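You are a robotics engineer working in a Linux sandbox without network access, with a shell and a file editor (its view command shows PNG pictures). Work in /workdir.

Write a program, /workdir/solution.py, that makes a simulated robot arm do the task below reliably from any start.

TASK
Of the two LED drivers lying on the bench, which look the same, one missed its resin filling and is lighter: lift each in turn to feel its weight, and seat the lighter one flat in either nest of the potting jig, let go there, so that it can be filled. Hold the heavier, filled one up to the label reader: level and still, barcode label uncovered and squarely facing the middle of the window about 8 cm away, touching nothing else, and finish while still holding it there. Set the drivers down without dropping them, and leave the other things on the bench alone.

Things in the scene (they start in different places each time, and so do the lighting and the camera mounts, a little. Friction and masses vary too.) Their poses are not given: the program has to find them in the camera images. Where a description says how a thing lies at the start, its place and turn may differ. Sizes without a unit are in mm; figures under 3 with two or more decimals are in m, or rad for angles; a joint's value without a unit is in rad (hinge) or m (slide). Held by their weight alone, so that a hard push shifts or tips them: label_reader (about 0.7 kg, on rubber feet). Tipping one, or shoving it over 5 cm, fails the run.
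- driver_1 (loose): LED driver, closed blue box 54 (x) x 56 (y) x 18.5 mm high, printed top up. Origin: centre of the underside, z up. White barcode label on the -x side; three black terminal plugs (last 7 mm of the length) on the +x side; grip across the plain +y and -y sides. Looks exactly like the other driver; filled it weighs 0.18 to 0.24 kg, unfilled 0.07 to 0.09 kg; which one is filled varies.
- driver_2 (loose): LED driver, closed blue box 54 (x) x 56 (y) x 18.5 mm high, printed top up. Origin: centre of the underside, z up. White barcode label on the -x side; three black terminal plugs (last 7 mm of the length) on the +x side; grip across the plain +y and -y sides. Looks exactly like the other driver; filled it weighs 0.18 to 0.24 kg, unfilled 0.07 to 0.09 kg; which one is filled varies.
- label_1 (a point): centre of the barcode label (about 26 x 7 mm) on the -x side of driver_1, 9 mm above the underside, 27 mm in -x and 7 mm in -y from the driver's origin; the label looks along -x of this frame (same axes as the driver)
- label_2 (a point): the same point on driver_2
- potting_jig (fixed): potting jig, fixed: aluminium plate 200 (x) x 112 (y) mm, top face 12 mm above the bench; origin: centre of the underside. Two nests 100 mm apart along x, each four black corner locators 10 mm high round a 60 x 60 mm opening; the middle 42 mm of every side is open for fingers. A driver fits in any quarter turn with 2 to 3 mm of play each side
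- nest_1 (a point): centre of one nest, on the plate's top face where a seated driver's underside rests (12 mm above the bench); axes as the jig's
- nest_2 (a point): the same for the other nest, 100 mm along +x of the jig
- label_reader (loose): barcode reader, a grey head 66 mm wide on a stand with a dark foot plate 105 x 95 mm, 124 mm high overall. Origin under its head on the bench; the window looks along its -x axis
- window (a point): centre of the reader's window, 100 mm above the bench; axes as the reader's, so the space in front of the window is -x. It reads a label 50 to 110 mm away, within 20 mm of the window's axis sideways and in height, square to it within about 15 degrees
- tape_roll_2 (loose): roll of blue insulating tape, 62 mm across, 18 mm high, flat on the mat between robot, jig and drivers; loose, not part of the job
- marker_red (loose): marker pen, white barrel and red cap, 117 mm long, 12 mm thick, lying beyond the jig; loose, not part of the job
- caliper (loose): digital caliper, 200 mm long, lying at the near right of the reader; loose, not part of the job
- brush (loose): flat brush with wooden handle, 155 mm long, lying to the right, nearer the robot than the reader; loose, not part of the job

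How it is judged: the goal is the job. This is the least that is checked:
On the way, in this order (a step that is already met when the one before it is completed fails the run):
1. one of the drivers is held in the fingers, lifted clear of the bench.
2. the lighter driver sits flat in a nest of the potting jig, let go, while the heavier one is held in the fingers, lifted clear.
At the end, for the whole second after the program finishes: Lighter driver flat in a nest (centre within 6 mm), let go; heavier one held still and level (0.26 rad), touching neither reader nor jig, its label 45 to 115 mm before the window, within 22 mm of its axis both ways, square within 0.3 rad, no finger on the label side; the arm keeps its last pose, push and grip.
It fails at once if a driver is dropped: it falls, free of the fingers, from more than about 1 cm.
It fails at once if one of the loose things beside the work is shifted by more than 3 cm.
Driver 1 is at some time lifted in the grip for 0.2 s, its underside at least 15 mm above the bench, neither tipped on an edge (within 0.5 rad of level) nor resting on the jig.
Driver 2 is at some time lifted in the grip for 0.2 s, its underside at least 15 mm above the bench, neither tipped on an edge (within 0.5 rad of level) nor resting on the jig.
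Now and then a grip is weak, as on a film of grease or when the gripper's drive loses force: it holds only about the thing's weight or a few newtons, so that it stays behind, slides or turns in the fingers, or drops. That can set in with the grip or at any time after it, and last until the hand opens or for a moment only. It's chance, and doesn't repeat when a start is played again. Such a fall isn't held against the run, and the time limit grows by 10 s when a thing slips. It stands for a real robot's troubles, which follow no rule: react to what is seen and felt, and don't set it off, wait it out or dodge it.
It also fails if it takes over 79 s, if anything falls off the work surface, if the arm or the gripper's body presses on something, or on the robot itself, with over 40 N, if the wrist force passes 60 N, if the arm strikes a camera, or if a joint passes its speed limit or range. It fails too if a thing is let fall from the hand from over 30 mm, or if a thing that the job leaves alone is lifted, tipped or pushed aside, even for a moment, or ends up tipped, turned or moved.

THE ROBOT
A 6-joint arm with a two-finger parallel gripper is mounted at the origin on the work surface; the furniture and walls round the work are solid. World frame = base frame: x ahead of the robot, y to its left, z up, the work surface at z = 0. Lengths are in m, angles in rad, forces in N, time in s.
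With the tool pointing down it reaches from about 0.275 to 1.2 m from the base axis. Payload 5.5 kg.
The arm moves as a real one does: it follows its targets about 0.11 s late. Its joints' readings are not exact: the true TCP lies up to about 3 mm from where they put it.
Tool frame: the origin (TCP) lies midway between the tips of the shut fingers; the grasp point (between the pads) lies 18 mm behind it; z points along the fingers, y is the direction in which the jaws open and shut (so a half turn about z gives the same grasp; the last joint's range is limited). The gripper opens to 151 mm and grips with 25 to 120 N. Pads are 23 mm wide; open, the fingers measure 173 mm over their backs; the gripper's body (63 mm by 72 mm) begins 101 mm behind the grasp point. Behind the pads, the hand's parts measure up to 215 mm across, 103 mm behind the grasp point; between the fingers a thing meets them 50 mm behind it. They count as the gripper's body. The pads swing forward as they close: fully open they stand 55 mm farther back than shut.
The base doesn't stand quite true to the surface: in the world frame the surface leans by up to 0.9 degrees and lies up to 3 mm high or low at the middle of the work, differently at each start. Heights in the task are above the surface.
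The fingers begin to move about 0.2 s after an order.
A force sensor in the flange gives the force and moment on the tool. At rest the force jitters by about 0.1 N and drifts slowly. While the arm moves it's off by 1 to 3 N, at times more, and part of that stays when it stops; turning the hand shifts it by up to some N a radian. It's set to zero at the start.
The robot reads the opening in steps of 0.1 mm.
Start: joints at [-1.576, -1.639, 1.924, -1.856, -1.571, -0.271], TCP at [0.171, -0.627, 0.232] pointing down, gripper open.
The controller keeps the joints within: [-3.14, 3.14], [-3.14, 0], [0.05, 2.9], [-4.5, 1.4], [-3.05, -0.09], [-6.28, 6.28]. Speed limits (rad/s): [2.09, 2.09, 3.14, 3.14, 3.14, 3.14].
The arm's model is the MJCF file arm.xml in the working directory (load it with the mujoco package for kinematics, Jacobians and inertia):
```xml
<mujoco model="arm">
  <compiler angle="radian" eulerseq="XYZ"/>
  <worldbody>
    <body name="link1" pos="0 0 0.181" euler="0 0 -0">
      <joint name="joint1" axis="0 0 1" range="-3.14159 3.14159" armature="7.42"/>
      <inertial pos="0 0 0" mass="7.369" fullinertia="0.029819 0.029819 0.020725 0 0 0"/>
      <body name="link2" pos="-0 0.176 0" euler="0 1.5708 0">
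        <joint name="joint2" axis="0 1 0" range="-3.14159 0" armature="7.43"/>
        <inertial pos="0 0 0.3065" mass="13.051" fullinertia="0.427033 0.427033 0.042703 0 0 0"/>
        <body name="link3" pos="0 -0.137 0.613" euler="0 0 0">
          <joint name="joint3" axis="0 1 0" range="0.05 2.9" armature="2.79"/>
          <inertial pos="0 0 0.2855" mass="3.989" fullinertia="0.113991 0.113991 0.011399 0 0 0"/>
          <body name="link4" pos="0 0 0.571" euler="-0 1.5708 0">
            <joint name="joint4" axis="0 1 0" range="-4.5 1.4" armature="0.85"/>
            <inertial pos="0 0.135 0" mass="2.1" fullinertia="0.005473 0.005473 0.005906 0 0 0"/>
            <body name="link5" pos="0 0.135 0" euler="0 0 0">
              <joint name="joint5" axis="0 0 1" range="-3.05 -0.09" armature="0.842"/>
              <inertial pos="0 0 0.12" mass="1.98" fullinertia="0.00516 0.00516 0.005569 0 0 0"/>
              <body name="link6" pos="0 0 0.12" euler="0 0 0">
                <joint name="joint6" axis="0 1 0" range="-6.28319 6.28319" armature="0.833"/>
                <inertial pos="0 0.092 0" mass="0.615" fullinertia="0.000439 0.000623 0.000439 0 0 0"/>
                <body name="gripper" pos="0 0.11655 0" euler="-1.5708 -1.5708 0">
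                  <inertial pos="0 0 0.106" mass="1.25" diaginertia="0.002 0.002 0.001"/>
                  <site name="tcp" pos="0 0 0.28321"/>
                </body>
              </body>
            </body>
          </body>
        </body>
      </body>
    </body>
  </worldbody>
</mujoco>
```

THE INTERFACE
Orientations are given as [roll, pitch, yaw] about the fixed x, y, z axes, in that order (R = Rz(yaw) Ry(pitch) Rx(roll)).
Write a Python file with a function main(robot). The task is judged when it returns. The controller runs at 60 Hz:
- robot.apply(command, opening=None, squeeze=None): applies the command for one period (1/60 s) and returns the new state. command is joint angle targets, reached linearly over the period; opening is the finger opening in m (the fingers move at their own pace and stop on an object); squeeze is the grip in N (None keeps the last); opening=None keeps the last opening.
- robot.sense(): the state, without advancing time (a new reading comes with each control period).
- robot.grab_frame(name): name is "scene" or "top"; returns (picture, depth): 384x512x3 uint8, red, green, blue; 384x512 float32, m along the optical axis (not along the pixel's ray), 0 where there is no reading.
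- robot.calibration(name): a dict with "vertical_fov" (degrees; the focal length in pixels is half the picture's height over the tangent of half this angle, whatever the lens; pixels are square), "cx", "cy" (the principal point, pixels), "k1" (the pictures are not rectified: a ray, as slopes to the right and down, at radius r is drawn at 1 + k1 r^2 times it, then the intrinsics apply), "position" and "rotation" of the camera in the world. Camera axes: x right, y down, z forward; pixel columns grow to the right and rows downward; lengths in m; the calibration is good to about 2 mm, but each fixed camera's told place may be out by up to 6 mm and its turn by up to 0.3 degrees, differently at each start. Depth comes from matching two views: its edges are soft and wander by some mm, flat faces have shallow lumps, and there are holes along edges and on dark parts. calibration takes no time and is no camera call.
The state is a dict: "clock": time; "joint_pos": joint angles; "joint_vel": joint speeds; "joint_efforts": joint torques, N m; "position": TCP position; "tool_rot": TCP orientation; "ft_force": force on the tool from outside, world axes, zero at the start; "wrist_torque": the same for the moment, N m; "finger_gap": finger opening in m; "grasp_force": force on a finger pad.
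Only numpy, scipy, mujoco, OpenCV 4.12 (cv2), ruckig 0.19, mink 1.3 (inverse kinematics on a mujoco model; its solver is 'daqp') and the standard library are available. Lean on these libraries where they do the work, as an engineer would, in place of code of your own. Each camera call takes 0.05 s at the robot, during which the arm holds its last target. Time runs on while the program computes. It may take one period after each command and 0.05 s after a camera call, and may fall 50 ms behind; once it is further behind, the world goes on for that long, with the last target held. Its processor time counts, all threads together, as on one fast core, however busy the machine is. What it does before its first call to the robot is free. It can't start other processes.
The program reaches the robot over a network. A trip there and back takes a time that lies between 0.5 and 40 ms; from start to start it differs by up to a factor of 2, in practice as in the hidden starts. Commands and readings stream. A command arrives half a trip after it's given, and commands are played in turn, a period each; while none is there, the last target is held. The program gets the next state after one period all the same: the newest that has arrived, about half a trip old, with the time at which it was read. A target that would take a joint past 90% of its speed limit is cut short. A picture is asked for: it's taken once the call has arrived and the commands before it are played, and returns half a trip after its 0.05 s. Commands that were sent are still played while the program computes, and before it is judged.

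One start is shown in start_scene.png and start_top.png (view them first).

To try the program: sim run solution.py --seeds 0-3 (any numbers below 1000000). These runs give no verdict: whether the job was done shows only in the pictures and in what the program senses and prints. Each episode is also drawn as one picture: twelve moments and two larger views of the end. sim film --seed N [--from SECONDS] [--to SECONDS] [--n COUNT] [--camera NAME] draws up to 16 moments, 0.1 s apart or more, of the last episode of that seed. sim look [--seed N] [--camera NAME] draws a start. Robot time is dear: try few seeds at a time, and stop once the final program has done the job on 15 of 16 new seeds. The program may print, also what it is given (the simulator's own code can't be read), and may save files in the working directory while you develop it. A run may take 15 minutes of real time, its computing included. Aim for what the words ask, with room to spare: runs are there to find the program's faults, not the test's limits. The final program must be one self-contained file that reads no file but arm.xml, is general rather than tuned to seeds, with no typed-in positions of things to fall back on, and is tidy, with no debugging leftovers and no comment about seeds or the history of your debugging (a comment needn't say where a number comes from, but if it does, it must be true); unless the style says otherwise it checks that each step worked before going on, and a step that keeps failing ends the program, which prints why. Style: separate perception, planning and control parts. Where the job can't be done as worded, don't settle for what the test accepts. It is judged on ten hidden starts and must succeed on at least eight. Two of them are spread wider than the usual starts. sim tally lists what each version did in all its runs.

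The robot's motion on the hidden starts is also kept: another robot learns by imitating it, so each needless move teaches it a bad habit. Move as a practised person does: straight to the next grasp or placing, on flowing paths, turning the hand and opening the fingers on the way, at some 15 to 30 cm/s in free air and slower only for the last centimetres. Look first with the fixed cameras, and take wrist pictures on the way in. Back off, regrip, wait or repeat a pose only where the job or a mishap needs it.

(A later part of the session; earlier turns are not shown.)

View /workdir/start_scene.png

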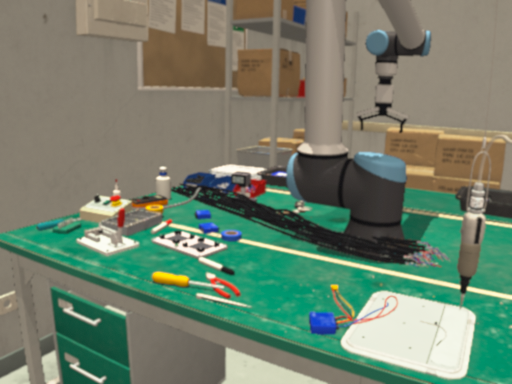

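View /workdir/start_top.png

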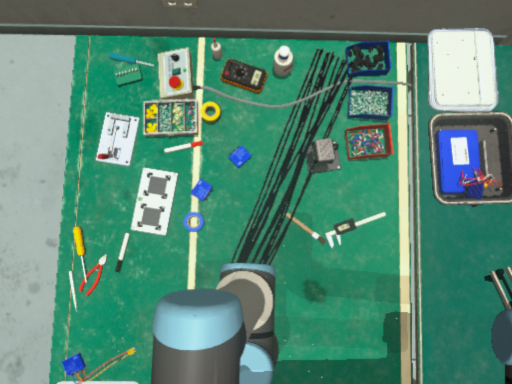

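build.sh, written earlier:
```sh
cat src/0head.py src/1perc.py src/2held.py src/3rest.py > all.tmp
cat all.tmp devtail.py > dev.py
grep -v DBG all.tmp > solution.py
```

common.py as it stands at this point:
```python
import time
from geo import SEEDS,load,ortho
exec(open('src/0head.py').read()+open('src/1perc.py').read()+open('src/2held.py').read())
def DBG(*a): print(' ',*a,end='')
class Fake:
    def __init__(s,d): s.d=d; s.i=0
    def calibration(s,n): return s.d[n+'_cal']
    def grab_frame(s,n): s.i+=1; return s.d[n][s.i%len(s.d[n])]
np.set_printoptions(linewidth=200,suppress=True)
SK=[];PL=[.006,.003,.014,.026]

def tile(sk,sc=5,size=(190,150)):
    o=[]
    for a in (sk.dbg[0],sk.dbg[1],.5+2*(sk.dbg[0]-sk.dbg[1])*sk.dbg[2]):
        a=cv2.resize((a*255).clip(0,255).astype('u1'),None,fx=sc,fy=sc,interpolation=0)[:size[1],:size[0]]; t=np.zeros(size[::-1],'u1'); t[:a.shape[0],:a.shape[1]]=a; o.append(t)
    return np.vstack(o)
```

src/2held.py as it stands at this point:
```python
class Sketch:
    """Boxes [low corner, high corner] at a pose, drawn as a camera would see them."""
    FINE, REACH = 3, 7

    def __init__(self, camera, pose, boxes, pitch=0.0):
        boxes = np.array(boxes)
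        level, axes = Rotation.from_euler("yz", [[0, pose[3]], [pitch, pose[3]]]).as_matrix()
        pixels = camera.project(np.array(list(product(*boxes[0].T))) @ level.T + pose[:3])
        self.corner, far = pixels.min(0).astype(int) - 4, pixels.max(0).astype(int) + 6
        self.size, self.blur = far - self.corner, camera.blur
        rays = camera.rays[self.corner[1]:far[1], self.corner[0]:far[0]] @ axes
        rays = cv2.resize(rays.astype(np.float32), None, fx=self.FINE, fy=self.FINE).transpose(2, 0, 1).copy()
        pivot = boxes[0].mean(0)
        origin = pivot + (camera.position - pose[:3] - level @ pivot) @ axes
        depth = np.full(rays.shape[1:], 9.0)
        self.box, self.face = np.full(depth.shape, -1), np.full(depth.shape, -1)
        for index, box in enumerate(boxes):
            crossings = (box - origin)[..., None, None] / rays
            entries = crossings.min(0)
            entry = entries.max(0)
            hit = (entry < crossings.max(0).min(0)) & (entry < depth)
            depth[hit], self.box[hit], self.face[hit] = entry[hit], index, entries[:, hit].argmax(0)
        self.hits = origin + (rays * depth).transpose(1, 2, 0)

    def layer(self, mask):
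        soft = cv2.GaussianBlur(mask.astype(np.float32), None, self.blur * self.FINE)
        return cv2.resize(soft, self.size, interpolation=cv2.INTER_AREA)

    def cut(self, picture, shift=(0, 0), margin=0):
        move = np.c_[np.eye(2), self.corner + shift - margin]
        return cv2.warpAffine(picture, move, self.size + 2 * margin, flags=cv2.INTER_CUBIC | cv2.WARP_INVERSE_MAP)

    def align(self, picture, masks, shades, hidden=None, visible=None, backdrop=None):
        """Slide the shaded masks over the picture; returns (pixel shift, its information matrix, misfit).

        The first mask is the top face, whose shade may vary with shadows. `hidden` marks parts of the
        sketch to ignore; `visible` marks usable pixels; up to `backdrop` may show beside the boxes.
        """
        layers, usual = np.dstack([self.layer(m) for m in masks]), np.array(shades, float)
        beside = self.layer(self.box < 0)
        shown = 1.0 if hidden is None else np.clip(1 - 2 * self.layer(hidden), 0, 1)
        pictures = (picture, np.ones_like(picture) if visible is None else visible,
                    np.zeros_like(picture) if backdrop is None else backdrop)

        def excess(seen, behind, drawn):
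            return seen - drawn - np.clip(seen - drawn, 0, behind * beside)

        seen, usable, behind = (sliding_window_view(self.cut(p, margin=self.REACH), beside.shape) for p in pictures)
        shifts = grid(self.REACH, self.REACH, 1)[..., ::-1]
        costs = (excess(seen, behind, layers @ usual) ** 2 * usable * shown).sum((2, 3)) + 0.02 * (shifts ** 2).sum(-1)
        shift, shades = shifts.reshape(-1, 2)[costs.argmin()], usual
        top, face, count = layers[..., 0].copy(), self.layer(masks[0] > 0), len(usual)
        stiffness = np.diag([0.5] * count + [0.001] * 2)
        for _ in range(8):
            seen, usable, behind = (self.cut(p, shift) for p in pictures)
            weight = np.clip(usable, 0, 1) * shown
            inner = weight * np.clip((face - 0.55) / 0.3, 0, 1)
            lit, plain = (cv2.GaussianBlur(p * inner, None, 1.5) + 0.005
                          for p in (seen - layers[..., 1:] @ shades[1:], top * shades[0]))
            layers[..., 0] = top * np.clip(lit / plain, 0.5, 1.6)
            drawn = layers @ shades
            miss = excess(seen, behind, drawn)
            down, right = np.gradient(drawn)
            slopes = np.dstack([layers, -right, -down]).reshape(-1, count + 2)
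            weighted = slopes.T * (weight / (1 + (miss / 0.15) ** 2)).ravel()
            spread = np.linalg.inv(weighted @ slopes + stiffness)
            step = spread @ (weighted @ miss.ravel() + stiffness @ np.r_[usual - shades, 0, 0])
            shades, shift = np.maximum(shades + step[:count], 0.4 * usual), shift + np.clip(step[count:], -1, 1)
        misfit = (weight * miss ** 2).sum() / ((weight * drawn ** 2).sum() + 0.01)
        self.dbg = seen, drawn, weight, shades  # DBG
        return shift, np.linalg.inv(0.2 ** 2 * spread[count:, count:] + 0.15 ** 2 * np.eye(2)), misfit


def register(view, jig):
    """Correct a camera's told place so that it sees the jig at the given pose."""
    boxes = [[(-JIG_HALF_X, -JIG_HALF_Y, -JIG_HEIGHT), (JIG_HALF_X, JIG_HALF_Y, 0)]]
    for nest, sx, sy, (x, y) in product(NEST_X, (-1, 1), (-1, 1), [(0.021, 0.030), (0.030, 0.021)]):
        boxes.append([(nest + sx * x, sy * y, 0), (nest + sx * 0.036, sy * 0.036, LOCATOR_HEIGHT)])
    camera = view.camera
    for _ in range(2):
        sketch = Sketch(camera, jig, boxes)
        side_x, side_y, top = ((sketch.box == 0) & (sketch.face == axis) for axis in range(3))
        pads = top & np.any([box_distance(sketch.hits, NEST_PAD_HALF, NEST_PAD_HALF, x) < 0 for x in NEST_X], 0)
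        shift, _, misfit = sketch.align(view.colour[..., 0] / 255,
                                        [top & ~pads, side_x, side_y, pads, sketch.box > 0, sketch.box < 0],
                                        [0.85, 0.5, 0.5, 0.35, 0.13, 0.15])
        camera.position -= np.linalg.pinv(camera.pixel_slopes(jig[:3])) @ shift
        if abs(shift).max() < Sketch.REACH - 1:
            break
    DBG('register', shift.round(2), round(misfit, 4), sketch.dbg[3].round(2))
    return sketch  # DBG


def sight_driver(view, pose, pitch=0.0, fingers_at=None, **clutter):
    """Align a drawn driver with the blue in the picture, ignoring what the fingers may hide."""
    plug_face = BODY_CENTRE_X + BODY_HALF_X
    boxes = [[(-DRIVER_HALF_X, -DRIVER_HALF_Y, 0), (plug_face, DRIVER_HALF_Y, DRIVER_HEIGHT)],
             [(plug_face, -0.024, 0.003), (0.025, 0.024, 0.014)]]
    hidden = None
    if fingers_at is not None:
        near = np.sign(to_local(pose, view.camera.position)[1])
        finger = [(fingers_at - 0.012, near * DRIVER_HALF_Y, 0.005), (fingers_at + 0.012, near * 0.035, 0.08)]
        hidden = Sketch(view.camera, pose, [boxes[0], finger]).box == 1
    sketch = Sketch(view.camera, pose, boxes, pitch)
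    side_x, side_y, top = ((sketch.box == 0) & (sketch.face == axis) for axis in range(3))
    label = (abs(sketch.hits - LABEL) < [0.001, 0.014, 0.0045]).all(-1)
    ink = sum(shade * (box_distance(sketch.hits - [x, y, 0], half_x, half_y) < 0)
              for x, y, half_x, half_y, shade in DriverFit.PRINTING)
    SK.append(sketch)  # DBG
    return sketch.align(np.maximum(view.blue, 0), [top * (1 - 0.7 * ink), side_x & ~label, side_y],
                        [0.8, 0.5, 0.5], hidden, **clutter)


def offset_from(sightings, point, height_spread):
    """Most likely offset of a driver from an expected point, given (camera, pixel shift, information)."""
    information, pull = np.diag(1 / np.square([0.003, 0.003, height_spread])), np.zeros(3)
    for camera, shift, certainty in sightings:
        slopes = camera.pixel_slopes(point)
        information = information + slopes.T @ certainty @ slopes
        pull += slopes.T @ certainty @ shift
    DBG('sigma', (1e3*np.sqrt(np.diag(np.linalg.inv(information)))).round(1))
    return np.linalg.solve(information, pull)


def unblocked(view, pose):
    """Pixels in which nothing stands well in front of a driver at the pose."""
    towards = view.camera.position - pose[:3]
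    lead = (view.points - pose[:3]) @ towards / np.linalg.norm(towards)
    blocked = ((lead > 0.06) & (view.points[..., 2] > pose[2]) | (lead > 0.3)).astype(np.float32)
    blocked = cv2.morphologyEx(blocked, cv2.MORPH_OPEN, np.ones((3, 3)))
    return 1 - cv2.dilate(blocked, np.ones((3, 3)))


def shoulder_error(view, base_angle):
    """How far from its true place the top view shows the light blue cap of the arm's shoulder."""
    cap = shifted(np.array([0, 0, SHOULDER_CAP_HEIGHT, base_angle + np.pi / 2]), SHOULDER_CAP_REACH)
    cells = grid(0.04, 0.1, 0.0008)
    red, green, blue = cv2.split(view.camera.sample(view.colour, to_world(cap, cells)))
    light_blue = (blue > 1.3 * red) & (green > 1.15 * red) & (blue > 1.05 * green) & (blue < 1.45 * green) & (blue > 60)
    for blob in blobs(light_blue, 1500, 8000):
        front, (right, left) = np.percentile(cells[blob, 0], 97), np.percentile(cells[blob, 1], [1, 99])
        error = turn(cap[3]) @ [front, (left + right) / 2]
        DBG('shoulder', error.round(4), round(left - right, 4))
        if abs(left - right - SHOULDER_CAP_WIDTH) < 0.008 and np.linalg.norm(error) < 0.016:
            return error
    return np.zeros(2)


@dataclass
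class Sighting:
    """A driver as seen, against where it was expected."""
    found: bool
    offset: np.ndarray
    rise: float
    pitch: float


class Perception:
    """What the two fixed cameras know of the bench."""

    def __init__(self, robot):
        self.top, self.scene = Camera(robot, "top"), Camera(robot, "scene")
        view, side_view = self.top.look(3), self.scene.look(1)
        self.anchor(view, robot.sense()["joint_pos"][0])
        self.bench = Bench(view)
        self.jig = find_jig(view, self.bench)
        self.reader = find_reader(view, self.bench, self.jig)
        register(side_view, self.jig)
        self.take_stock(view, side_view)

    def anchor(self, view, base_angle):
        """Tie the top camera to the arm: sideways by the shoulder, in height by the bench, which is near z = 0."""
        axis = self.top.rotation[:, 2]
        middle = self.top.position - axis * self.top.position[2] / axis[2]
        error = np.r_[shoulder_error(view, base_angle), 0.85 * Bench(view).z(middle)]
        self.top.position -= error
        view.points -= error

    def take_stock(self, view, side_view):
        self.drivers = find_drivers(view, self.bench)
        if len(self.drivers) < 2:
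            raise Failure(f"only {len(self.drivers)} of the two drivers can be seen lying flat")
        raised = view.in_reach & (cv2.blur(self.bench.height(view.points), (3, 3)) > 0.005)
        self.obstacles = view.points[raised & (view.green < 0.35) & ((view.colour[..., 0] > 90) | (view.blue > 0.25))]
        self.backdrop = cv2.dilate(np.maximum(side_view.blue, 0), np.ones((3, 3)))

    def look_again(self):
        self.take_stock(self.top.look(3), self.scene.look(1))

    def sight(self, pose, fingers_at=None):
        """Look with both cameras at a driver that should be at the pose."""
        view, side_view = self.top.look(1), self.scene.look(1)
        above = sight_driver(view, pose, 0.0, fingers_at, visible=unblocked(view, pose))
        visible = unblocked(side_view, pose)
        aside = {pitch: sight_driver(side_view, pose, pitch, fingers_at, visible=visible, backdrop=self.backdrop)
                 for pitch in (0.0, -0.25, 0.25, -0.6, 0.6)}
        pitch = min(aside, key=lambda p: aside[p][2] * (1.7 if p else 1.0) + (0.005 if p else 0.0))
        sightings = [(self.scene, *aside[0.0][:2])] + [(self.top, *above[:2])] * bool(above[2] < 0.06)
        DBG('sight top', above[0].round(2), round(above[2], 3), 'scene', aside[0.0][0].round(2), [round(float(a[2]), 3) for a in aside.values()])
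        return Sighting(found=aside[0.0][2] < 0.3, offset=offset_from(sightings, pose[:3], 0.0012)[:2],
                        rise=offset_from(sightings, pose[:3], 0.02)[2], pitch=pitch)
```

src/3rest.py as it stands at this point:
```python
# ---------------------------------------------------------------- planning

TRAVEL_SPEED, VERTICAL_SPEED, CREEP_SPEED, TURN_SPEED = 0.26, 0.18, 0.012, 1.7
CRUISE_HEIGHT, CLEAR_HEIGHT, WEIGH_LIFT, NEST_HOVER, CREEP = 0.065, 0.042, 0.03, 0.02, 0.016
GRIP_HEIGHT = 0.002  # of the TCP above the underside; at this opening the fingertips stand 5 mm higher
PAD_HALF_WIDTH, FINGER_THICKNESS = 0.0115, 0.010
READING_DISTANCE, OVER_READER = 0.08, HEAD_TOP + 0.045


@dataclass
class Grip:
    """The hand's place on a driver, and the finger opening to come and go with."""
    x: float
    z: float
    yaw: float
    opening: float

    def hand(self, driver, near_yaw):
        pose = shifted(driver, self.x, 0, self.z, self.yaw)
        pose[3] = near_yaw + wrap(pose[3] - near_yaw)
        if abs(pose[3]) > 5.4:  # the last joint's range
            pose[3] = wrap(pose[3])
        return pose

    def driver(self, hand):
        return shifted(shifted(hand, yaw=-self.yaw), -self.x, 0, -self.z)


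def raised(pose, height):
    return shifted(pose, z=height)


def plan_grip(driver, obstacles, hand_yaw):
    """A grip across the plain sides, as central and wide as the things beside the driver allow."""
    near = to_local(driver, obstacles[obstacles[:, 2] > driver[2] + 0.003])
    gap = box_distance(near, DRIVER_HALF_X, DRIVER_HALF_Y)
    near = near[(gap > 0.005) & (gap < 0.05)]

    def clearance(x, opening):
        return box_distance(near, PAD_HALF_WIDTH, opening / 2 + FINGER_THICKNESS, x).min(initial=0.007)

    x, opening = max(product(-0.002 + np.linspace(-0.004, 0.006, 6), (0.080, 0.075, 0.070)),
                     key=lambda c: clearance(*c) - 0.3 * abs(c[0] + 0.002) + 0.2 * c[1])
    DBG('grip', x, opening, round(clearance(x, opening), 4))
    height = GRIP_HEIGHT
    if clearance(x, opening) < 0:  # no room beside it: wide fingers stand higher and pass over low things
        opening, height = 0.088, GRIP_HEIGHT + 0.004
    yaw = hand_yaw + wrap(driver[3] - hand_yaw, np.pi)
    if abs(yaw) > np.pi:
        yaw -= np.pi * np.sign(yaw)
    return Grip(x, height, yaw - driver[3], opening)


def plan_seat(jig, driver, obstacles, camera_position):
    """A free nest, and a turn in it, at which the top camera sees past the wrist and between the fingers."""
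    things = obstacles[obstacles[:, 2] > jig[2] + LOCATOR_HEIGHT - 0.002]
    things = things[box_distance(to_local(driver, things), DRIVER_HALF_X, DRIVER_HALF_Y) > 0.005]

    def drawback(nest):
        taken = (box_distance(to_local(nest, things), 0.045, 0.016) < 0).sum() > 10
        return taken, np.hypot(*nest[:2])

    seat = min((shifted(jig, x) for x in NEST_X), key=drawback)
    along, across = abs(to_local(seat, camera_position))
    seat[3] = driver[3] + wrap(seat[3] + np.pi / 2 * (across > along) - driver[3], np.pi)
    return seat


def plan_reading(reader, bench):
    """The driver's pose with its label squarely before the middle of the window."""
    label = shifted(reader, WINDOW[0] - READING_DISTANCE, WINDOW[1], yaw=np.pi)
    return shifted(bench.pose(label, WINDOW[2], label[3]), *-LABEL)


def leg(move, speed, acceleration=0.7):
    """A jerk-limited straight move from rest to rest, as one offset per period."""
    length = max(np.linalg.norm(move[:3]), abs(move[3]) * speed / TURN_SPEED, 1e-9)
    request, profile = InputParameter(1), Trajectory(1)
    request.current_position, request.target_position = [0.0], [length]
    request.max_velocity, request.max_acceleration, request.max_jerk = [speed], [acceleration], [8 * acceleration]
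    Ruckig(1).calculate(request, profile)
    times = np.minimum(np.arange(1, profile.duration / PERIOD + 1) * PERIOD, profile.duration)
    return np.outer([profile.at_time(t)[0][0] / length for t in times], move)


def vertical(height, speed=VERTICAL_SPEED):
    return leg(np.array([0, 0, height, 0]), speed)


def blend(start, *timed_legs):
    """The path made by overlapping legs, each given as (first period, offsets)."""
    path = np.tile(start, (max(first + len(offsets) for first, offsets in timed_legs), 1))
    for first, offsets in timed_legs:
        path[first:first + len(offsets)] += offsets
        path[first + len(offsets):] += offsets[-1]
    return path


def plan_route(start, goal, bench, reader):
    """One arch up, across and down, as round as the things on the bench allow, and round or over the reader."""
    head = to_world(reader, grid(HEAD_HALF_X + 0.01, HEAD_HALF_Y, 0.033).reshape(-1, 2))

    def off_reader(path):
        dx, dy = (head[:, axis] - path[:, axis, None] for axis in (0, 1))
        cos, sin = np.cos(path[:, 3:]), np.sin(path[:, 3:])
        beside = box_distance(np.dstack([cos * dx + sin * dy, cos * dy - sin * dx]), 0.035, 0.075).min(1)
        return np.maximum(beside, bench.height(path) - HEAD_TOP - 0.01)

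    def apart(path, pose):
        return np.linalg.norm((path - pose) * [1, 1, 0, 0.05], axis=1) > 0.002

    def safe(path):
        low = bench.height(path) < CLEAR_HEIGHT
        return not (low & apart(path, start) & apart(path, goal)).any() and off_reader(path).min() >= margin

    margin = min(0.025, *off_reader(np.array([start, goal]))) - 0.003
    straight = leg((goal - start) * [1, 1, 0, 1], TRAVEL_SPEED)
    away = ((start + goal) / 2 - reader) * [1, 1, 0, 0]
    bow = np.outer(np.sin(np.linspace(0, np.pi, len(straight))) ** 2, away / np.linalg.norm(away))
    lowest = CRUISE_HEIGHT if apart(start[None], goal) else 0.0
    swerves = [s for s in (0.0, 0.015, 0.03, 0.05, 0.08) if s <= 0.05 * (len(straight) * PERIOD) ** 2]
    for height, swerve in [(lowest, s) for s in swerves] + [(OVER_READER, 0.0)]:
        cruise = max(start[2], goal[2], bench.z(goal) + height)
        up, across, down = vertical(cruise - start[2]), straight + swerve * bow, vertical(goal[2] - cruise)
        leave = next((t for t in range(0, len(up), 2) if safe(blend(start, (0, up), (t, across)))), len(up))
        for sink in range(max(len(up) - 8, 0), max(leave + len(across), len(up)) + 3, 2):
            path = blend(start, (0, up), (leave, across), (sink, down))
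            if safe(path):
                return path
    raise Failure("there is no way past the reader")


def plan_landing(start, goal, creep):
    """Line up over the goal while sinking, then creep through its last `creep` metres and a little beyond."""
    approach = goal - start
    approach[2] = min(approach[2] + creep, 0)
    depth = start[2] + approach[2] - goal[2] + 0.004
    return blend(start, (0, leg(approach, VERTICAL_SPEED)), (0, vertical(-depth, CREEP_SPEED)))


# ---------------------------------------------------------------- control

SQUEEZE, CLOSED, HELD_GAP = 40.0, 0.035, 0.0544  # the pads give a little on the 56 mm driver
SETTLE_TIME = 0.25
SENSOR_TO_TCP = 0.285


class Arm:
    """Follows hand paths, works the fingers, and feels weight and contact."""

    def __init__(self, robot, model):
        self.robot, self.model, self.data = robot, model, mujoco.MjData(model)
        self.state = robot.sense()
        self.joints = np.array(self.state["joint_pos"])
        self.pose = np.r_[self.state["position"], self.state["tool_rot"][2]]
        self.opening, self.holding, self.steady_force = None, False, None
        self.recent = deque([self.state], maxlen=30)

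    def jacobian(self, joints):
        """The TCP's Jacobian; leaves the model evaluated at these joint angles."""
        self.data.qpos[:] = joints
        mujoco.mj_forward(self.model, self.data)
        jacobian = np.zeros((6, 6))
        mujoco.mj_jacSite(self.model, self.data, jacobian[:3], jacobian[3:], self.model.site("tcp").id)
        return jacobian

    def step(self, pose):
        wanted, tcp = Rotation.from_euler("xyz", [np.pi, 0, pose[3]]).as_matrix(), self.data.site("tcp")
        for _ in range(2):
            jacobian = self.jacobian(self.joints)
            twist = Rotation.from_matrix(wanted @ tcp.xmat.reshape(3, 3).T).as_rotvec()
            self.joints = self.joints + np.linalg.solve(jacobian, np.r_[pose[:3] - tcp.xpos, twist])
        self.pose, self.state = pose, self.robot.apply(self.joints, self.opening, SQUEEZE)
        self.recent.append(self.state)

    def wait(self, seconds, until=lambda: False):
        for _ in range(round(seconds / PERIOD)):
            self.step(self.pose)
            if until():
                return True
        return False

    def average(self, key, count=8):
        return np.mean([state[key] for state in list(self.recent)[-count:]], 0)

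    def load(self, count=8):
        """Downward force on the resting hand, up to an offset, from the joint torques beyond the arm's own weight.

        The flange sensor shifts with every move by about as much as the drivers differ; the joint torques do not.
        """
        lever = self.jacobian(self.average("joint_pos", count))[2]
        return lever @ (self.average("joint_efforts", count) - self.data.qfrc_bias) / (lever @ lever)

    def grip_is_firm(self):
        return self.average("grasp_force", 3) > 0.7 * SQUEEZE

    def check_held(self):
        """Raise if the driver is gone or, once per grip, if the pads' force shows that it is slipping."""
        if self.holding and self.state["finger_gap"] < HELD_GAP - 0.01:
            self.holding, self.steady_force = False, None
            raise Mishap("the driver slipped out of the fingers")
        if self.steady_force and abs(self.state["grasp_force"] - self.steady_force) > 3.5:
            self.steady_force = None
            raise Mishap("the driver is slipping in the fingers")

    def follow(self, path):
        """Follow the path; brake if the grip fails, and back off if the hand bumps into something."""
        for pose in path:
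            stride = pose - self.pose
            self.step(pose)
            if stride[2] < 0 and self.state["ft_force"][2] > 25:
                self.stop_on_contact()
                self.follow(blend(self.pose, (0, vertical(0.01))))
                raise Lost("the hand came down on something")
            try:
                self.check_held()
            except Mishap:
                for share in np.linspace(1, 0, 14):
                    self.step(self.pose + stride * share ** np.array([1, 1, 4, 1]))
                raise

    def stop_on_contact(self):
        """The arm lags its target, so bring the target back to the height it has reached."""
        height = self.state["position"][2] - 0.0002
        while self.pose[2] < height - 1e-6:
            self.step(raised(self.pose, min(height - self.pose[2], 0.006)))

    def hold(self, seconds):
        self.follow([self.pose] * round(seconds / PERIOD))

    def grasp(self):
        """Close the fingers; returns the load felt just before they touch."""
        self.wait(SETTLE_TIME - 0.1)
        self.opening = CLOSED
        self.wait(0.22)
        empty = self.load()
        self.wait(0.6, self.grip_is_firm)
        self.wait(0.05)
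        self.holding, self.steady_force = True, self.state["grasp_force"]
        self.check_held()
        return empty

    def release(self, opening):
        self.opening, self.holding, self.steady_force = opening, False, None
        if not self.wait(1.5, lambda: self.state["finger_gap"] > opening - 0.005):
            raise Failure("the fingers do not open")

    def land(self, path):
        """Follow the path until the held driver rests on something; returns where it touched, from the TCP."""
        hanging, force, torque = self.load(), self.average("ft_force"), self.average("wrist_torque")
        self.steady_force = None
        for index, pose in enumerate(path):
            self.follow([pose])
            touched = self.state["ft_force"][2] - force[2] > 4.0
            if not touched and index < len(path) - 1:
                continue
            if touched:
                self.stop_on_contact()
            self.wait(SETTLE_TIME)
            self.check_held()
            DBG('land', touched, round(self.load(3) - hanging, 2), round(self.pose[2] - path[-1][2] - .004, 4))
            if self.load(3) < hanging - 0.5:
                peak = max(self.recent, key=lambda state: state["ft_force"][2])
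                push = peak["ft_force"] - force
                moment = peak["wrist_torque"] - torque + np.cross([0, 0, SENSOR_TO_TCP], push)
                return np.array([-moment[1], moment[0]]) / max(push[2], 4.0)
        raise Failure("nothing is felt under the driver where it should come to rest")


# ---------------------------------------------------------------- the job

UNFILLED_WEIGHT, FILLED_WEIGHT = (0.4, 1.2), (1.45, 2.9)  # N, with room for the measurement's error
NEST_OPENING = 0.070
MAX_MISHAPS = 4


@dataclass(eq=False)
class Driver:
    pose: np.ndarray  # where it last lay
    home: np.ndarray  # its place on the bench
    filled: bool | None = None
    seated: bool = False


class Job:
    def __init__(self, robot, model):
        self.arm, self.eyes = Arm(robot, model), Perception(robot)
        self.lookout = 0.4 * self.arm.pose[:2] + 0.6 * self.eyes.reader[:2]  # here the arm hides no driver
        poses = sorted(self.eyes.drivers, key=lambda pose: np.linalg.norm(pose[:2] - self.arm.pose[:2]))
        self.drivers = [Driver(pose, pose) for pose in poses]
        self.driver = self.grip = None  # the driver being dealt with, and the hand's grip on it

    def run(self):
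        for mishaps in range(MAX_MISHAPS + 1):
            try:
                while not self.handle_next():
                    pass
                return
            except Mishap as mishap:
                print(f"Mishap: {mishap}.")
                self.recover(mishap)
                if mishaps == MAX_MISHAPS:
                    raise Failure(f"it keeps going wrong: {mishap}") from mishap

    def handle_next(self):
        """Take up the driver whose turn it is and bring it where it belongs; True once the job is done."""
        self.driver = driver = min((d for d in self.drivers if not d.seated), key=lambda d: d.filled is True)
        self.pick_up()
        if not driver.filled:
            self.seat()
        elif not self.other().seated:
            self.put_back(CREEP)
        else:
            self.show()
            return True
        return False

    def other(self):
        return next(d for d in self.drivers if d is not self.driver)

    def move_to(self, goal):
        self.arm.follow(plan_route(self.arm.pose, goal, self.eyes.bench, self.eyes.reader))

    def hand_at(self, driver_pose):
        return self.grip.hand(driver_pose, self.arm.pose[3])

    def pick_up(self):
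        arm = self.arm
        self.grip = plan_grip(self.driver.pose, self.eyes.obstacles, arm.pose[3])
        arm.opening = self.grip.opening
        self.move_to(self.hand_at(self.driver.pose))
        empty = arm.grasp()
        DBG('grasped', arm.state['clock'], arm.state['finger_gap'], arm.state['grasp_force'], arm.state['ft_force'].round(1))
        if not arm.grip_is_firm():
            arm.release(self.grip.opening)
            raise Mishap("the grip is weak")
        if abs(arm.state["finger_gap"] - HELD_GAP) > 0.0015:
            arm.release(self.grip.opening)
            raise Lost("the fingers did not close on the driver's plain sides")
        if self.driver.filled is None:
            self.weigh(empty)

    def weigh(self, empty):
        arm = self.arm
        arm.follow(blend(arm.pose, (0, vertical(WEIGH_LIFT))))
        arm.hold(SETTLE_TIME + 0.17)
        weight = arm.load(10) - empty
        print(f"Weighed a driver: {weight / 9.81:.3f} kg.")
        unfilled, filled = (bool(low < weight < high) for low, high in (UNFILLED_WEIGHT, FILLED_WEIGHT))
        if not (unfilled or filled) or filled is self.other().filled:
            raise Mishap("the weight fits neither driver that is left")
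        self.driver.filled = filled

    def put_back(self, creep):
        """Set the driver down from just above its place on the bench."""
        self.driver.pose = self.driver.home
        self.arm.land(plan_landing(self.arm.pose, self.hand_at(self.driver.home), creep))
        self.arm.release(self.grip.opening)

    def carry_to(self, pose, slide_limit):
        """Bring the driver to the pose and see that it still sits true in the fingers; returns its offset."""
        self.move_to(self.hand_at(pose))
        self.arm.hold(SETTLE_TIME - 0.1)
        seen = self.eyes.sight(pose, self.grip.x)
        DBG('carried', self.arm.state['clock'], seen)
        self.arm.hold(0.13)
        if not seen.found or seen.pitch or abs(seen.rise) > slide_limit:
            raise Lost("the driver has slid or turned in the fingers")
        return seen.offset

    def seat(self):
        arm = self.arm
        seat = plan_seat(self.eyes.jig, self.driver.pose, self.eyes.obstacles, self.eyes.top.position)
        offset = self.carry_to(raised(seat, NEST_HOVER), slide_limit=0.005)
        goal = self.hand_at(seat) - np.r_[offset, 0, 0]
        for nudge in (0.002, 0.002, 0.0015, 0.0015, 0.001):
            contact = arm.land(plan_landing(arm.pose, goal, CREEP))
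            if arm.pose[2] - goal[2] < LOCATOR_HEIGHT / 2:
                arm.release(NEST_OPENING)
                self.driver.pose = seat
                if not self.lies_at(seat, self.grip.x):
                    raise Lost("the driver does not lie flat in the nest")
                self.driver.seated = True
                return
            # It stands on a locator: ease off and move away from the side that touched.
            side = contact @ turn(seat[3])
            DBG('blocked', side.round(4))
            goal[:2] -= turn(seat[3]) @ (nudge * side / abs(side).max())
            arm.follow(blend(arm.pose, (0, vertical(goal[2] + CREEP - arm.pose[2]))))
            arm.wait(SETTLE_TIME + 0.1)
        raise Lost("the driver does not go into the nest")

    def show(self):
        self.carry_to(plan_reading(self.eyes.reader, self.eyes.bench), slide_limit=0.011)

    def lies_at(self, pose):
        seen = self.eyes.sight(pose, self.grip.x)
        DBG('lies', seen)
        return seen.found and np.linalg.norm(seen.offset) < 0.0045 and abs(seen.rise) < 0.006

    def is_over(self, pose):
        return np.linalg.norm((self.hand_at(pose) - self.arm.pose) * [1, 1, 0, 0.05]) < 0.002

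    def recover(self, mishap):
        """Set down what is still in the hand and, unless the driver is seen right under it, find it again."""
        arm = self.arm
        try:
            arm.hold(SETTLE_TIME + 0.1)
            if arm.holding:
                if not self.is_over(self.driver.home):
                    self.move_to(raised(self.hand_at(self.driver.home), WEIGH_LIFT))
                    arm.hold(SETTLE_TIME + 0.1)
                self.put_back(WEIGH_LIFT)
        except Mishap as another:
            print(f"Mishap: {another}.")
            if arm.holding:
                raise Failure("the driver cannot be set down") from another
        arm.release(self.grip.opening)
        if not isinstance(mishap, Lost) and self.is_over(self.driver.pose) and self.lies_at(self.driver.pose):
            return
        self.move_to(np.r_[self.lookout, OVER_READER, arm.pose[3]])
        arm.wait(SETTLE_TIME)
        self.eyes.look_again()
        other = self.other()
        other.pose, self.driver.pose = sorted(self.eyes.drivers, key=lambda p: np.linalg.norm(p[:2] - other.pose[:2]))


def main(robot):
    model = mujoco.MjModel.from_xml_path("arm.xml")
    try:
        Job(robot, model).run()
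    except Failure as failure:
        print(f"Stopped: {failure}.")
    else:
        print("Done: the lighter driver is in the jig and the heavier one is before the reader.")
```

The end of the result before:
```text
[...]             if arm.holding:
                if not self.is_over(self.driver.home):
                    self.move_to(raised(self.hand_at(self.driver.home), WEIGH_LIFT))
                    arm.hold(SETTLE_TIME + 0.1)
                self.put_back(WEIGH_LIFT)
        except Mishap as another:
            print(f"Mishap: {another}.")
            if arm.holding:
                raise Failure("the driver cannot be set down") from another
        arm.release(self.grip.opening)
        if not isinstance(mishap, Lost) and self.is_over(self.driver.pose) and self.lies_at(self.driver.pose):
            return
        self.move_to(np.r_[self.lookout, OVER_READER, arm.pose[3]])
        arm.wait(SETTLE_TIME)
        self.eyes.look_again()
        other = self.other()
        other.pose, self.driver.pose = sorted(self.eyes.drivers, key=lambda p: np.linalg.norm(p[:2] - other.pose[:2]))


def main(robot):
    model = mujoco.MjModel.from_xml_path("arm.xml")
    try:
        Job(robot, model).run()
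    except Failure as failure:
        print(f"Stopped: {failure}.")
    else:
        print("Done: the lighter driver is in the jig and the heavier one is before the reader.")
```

```bash
cd /workdir; python - <<'E'
def sub(s,a,b):
    assert a in s,a
    return s.replace(a,b)
s=open('src/2held.py').read()
s=sub(s,"        misfit = (weight * miss ** 2).sum()","        nearby = cv2.dilate(1 - beside, np.ones((5, 5)))\n        misfit = (weight * nearby * miss ** 2).sum()")
open('src/2held.py','w').write(s)
s=open('src/3rest.py').read()
s=sub(s,'''        self.wait(0.6, self.grip_is_firm)
        self.wait(0.05)
        self.holding, self.steady_force = True, self.state["grasp_force"]
        self.check_held()
''','''        self.wait(1.0, self.fingers_closed)
        self.holding, self.steady_force = True, self.state["grasp_force"]
''')
s=sub(s,'''    def grip_is_firm(self):
        return self.average("grasp_force", 3) > 0.7 * SQUEEZE
''','''    def fingers_closed(self):
        gaps = [state["finger_gap"] for state in list(self.recent)[-5:]]
        return max(gaps) < HELD_GAP + 0.008 and np.ptp(gaps) < 0.0002
''')
a=s.index("        if not arm.grip_is_firm():"); b=s.index("        if self.driver.filled is None:")
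s=s[:a]+'''        if not -0.0015 < arm.state["finger_gap"] - HELD_GAP < 0.002:
            arm.release(self.grip.opening)
            raise Lost("the fingers did not close on the driver's plain sides")
        if arm.state["grasp_force"] < 0.7 * SQUEEZE:
            arm.release(self.grip.opening)
            raise Mishap("the grip is weak")
'''+s[b:]
a=s.index("        for index, pose in enumerate(path):"); b=s.index("# ---------------------------------------------------------------- the job")
s=s[:a]+'''        for pose in path:
            self.follow([pose])
            if self.state["ft_force"][2] - force[2] > 4.0:
                self.stop_on_contact()
                self.hold(SETTLE_TIME)
                DBG('land', round(self.load(3) - hanging, 2), round(self.pose[2] - path[-1][2] - .004, 4))
                if self.load(3) < max(hanging - 0.5, -1.5):
                    break
        peak = max(self.recent, key=lambda state: state["ft_force"][2])
        push = peak["ft_force"] - force
        moment = peak["wrist_torque"] - torque + np.cross([0, 0, SENSOR_TO_TCP], push)
        return np.array([-moment[1], moment[0]]) / max(push[2], 4.0)


'''+s[b:]
s=sub(s,'''; returns its offset."""''','''."""'''); s=sub(s,"return seen.offset\n","return seen\n")
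s=sub(s,"offset = self.carry_to(","hover = self.carry_to("); s=sub(s,"np.r_[offset, 0, 0]","np.r_[hover.offset, 0, 0]")
s=sub(s,"if arm.pose[2] - goal[2] < LOCATOR_HEIGHT / 2:","if arm.pose[2] - goal[2] < 0.004 or self.lies_at(seat, hover.rise):")
s=sub(s,"self.lies_at(seat, self.grip.x)","self.lies_at(seat, hover.rise)")
s=sub(s,"    def lies_at(self, pose):\n","    def lies_at(self, pose, camera_rise=0.0):\n        \"\"\"Whether the driver under the hand is seen at the pose, given the cameras' height error there.\"\"\"\n")
s=sub(s,"abs(seen.rise) < 0.006","abs(seen.rise - camera_rise) < 0.0045")
s=sub(s,"np.linalg.norm(seen.offset) < 0.0045","np.linalg.norm(seen.offset) < 0.005")
open('src/3rest.py','w').write(s)
E
sh build.sh; cat dev.py > inj.py; cat >> inj.py <<'E'
_c=Job.carry_to
def carry_to(self,pose,slide_limit):
    s=_c(self,pose,slide_limit); s.offset=s.offset+turn(pose[3])@[0.001,0.0045]; return s
Job.carry_to=carry_to
E
F='shoulder|register|reader \[|^    grip |drawn|^[0-9]+ run'
sim run inj.py --seeds 23 | grep -Ev "$F"; for s in 11 24 25; do sim run dev.py --seeds $s| grep -Ev "$F"; done
```

```text
seed 23: ran (53.36 s, 0.58 s of it while the program computed)
  peaks (forces smoothed over 0.04 s; joint_speed as a share of its limit): {'wrist_N': 41.63, 'joint_speed': 0.51}
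  printed:
    driver 7.7 [0.6771 0.0671 0.0011 0.7362] -0.0001
    driver 8.7 [ 0.5494  0.1294 -0.0002  0.682 ] 0.0005
    grasped 5.325 0.054412 42.962280213832855 [-3.1 -6.   5.4]
    Weighed a driver: 0.083 kg.
    sight top [-0.47  0.52] 0.005 scene [-2.06  1.03] [0.076, 0.356, 0.203, 0.265, 0.234]
    carried 8.0583 Sighting(found=np.True_, offset=array([-0.    ,  0.0031]), rise=np.float64(-0.001908403945171723), pitch=0.0)
    land -4.39 0.01
    sight top [ 0.26 -1.17] 0.003 scene [-2.71 -3.11] [0.083, 0.301, 0.177, 0.282, 0.211]
    lies Sighting(found=np.True_, offset=array([ 0.0052, -0.001 ]), rise=np.float64(0.008305004877962173), pitch=0.0)
    blocked [-0.0186  0.0066]
    land -4.4 0.01
    sight top [-0.18 -1.49] 0.002 scene [-3.5  -3.03] [0.087, 0.322, 0.197, 0.304, 0.224]
    lies Sighting(found=np.True_, offset=array([0.0065, 0.0006]), rise=np.float64(0.0083520060418083), pitch=0.0)
    blocked [-0.0018  0.0028]
    land -4.58 0.01
    sight top [-0.47 -2.2 ] 0.003 scene [-4.07 -3.18] [0.07, 0.305, 0.188, 0.27, 0.224]
    lies Sighting(found=np.True_, offset=array([0.0084, 0.0012]), rise=np.float64(0.008564435364214015), pitch=0.0)
    blocked [-0.0099 -0.0068]
    land -4.22 0.01
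    sight top [-0.96 -1.93] 0.002 scene [-4.53 -2.89] [0.088, 0.334, 0.202, 0.298, 0.223]
    lies Sighting(found=np.True_, offset=array([0.0078, 0.0031]), rise=np.float64(0.00844235914488927), pitch=0.0)
    blocked [-0.0277 -0.0027]
    land -4.86 0.0098
    sight top [-1.48 -2.05] 0.002 scene [-4.7  -2.79] [0.071, 0.321, 0.181, 0.273, 0.226]
    lies Sighting(found=np.True_, offset=array([0.0079, 0.0043]), rise=np.float64(0.008457717059783086), pitch=0.0)
    blocked [0.0007 0.0042]
    Mishap: the driver does not go into the nest.
    land -3.98 0.0002
    driver 6.6 [ 0.5495  0.1297 -0.0002  0.6804] 0.0005
    driver 7.9 [0.6771 0.0671 0.0011 0.7342] 0.0003
    grasped 29.8667 0.054534 42.612604424357414 [-2.6 -6.1  6.4]
    Mishap: the driver is slipping in the fingers.
    land -4.44 0.0052
    sight top [-0.18 -0.27] 0.002 scene [-0.81  0.06] [0.089, 0.11, 0.053, 0.064, 0.05]
    lies Sighting(found=np.True_, offset=array([0.0017, 0.0013]), rise=np.float64(-0.00031774848881801327), pitch=0.0)
    grasped 36.125 0.054412 42.764038145542145 [-2.  -6.6  5.2]
    sight top [-0.45  0.56] 0.005 scene [-2.15  1.05] [0.081, 0.371, 0.21, 0.276, 0.239]
    carried 38.075 Sighting(found=np.True_, offset=array([-0.0001,  0.0031]), rise=np.float64(-0.001919177437961263), pitch=0.0)
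    land -4.32 0.01
    sight top [ 0.31 -1.18] 0.003 scene [-2.41 -3.17] [0.083, 0.313, 0.187, 0.285, 0.222]
    lies Sighting(found=np.True_, offset=array([ 0.0051, -0.0013]), rise=np.float64(0.008344860454124256), pitch=0.0)
    blocked [-0.0203  0.0051]
    land -4.25 0.01
    sight top [-0.12 -1.49] 0.002 scene [-3.05 -3.09] [0.072, 0.29, 0.201, 0.251, 0.223]
    lies Sighting(found=np.True_, offset=array([0.006 , 0.0001]), rise=np.float64(0.008363522186270178), pitch=0.0)
    blocked [-0.0332 -0.012 ]
    land -3.95 0.01
    sight top [-0.85 -1.26] 0.003 scene [-3.46 -2.83] [0.076, 0.31, 0.18, 0.274, 0.223]
    lies Sighting(found=np.True_, offset=array([0.0054, 0.0022]), rise=np.float64(0.008418765569261273), pitch=0.0)
    blocked [-0.0098 -0.0209]
    land 1.45 0.0096
    land -4.56 0.0002
    sight top [-0.59 -0.52] 0.003 scene [-2.75  1.02] [0.048, 0.256, 0.136, 0.283, 0.213]
    lies Sighting(found=np.True_, offset=array([0.0024, 0.0032]), rise=np.float64(-0.002379175479781141), pitch=0.0)
    grasped 49.3417 0.054534 43.11921388170617 [-1.8 -5.7  6.5]
    Weighed a driver: 0.201 kg.
    sight top [0. 0.] 0.0 scene [-1.69  0.6 ] [0.047, 0.17, 0.113, 0.093, 0.108]
    carried 51.625 Sighting(found=np.True_, offset=array([0.0029, 0.0037]), rise=np.float64(-0.0020858961655831738), pitch=0.0)
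    Done: the lighter driver is in the jig and the heavier one is before the reader.
    runs/r89742.pkl 51.925
seed 11: ran (17.18 s, 0.3 s of it while the program computed)
  peaks (forces smoothed over 0.04 s; joint_speed as a share of its limit): {'wrist_N': 20.08, 'joint_speed': 0.28}
  printed:
    driver 1.4 [0.684  0.0165 0.0004 1.4132] -0.0004
    driver 1.3 [ 0.5195 -0.0108  0.      1.6587] 0.0003
    grasped 4.9917 0.05429 42.01937198638916 [-0.8  0.4  7.5]
    Weighed a driver: 0.070 kg.
    sight top [0.22 1.41] 0.007 scene [0.32 0.95] [0.019, 0.186, 0.082, 0.468, 0.249]
    carried 7.6083 Sighting(found=np.True_, offset=array([-0.0034,  0.0001]), rise=np.float64(-0.0024203417781832617), pitch=0.0)
    land -4.64 -0.0001
    sight top [0.22 0.13] 0.005 scene [-0.33  0.52] [0.034, 0.289, 0.123, 0.259, 0.193]
    lies Sighting(found=np.True_, offset=array([-0.0001, -0.0002]), rise=np.float64(-0.0017350035505972277), pitch=0.0)
    grasped 13.0583 0.05429 43.078433722257614 [-0.6  0.9  6. ]
    Weighed a driver: 0.204 kg.
    sight top [0. 0.] 0.0 scene [-0.03  0.55] [0.019, 0.293, 0.058, 0.136, 0.15]
    carried 15.525 Sighting(found=np.True_, offset=array([-0.0009,  0.0011]), rise=np.float64(-0.0019961951501014136), pitch=0.0)
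    Done: the lighter driver is in the jig and the heavier one is before the reader.
    runs/r23683.pkl 15.8417
seed 24: ran (23.52 s, 0.3 s of it while the program computed)
  peaks (forces smoothed over 0.04 s; joint_speed as a share of its limit): {'wrist_N': 19.13, 'joint_speed': 0.66}
  printed:
    driver 2.7 [0.484  0.0419 0.0016 2.9413] -0.001
    driver 1.8 [ 0.493  -0.109  -0.0003 -2.845 ] 0.0018
    grasped 4.9417 0.054412 42.474112808704376 [1.5 2.2 7.1]
    Weighed a driver: 0.214 kg.
    land -4.95 0.0003
    grasped 11.275 0.054412 42.773007452487946 [ 0.2 -2.3  5.3]
    Weighed a driver: 0.070 kg.
    sight top [0.87 1.23] 0.015 scene [1.25 0.61] [0.022, 0.317, 0.091, 0.218, 0.162]
    carried 14.0417 Sighting(found=np.True_, offset=array([-0.0034, -0.002 ]), rise=np.float64(-0.0018764901634463979), pitch=0.0)
    land -4.65 -0.0004
    sight top [0.04 0.05] 0.012 scene [-0.29  0.94] [0.042, 0.252, 0.123, 0.198, 0.215]
    lies Sighting(found=np.True_, offset=array([-0.    ,  0.0006]), rise=np.float64(-0.002578514604607791), pitch=0.0)
    grasped 19.8083 0.054412 42.69415006041527 [2.  1.8 5.9]
    sight top [0. 0.] 0.0 scene [-0.54  0.18] [0.023, 0.457, 0.039, 0.112, 0.094]
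    carried 21.8917 Sighting(found=np.True_, offset=array([0.0009, 0.001 ]), rise=np.float64(-0.0005092603839422244), pitch=0.0)
    Done: the lighter driver is in the jig and the heavier one is before the reader.
    runs/r85388.pkl 22.1917
seed 25: ran (18.0 s, 0.33 s of it while the program computed)
  peaks (forces smoothed over 0.04 s; joint_speed as a share of its limit): {'wrist_N': 12.17, 'joint_speed': 0.63}
  printed:
    driver 1.8 [ 0.5613 -0.0412 -0.002  -0.3614] 0.0007
    driver 6.0 [ 0.6095  0.1205 -0.0037 -0.7405] 0.0006
    grasped 5.2917 0.054412 42.553482620869545 [-0.6  1.3  7.6]
    Weighed a driver: 0.081 kg.
    sight top [0.69 1.57] 0.011 scene [1.69 0.68] [0.022, 0.044, 0.099, 0.104, 0.227]
    carried 8.3583 Sighting(found=np.True_, offset=array([-0.0047, -0.0019]), rise=np.float64(-0.0017474180998612932), pitch=0.0)
    land -4.59 0.0015
    sight top [ 0.05 -0.07] 0.007 scene [-0.18 -0.  ] [0.055, 0.091, 0.164, 0.141, 0.269]
    lies Sighting(found=np.True_, offset=array([0.0004, 0.    ]), rise=np.float64(-9.568501250115756e-05), pitch=0.0)
    grasped 13.2083 0.054412 42.971580773591995 [-0.5 -0.1  5.8]
    Weighed a driver: 0.190 kg.
    sight top [0. 0.] 0.0 scene [-0.05  0.96] [0.019, 1.028, 0.096, 0.099, 0.189]
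    carried 16.3917 Sighting(found=np.True_, offset=array([-0.0015,  0.0021]), rise=np.float64(-0.003321279227079125), pitch=0.0)
    Done: the lighter driver is in the jig and the heavier one is before the reader.
    runs/r12864.pkl 16.675
```

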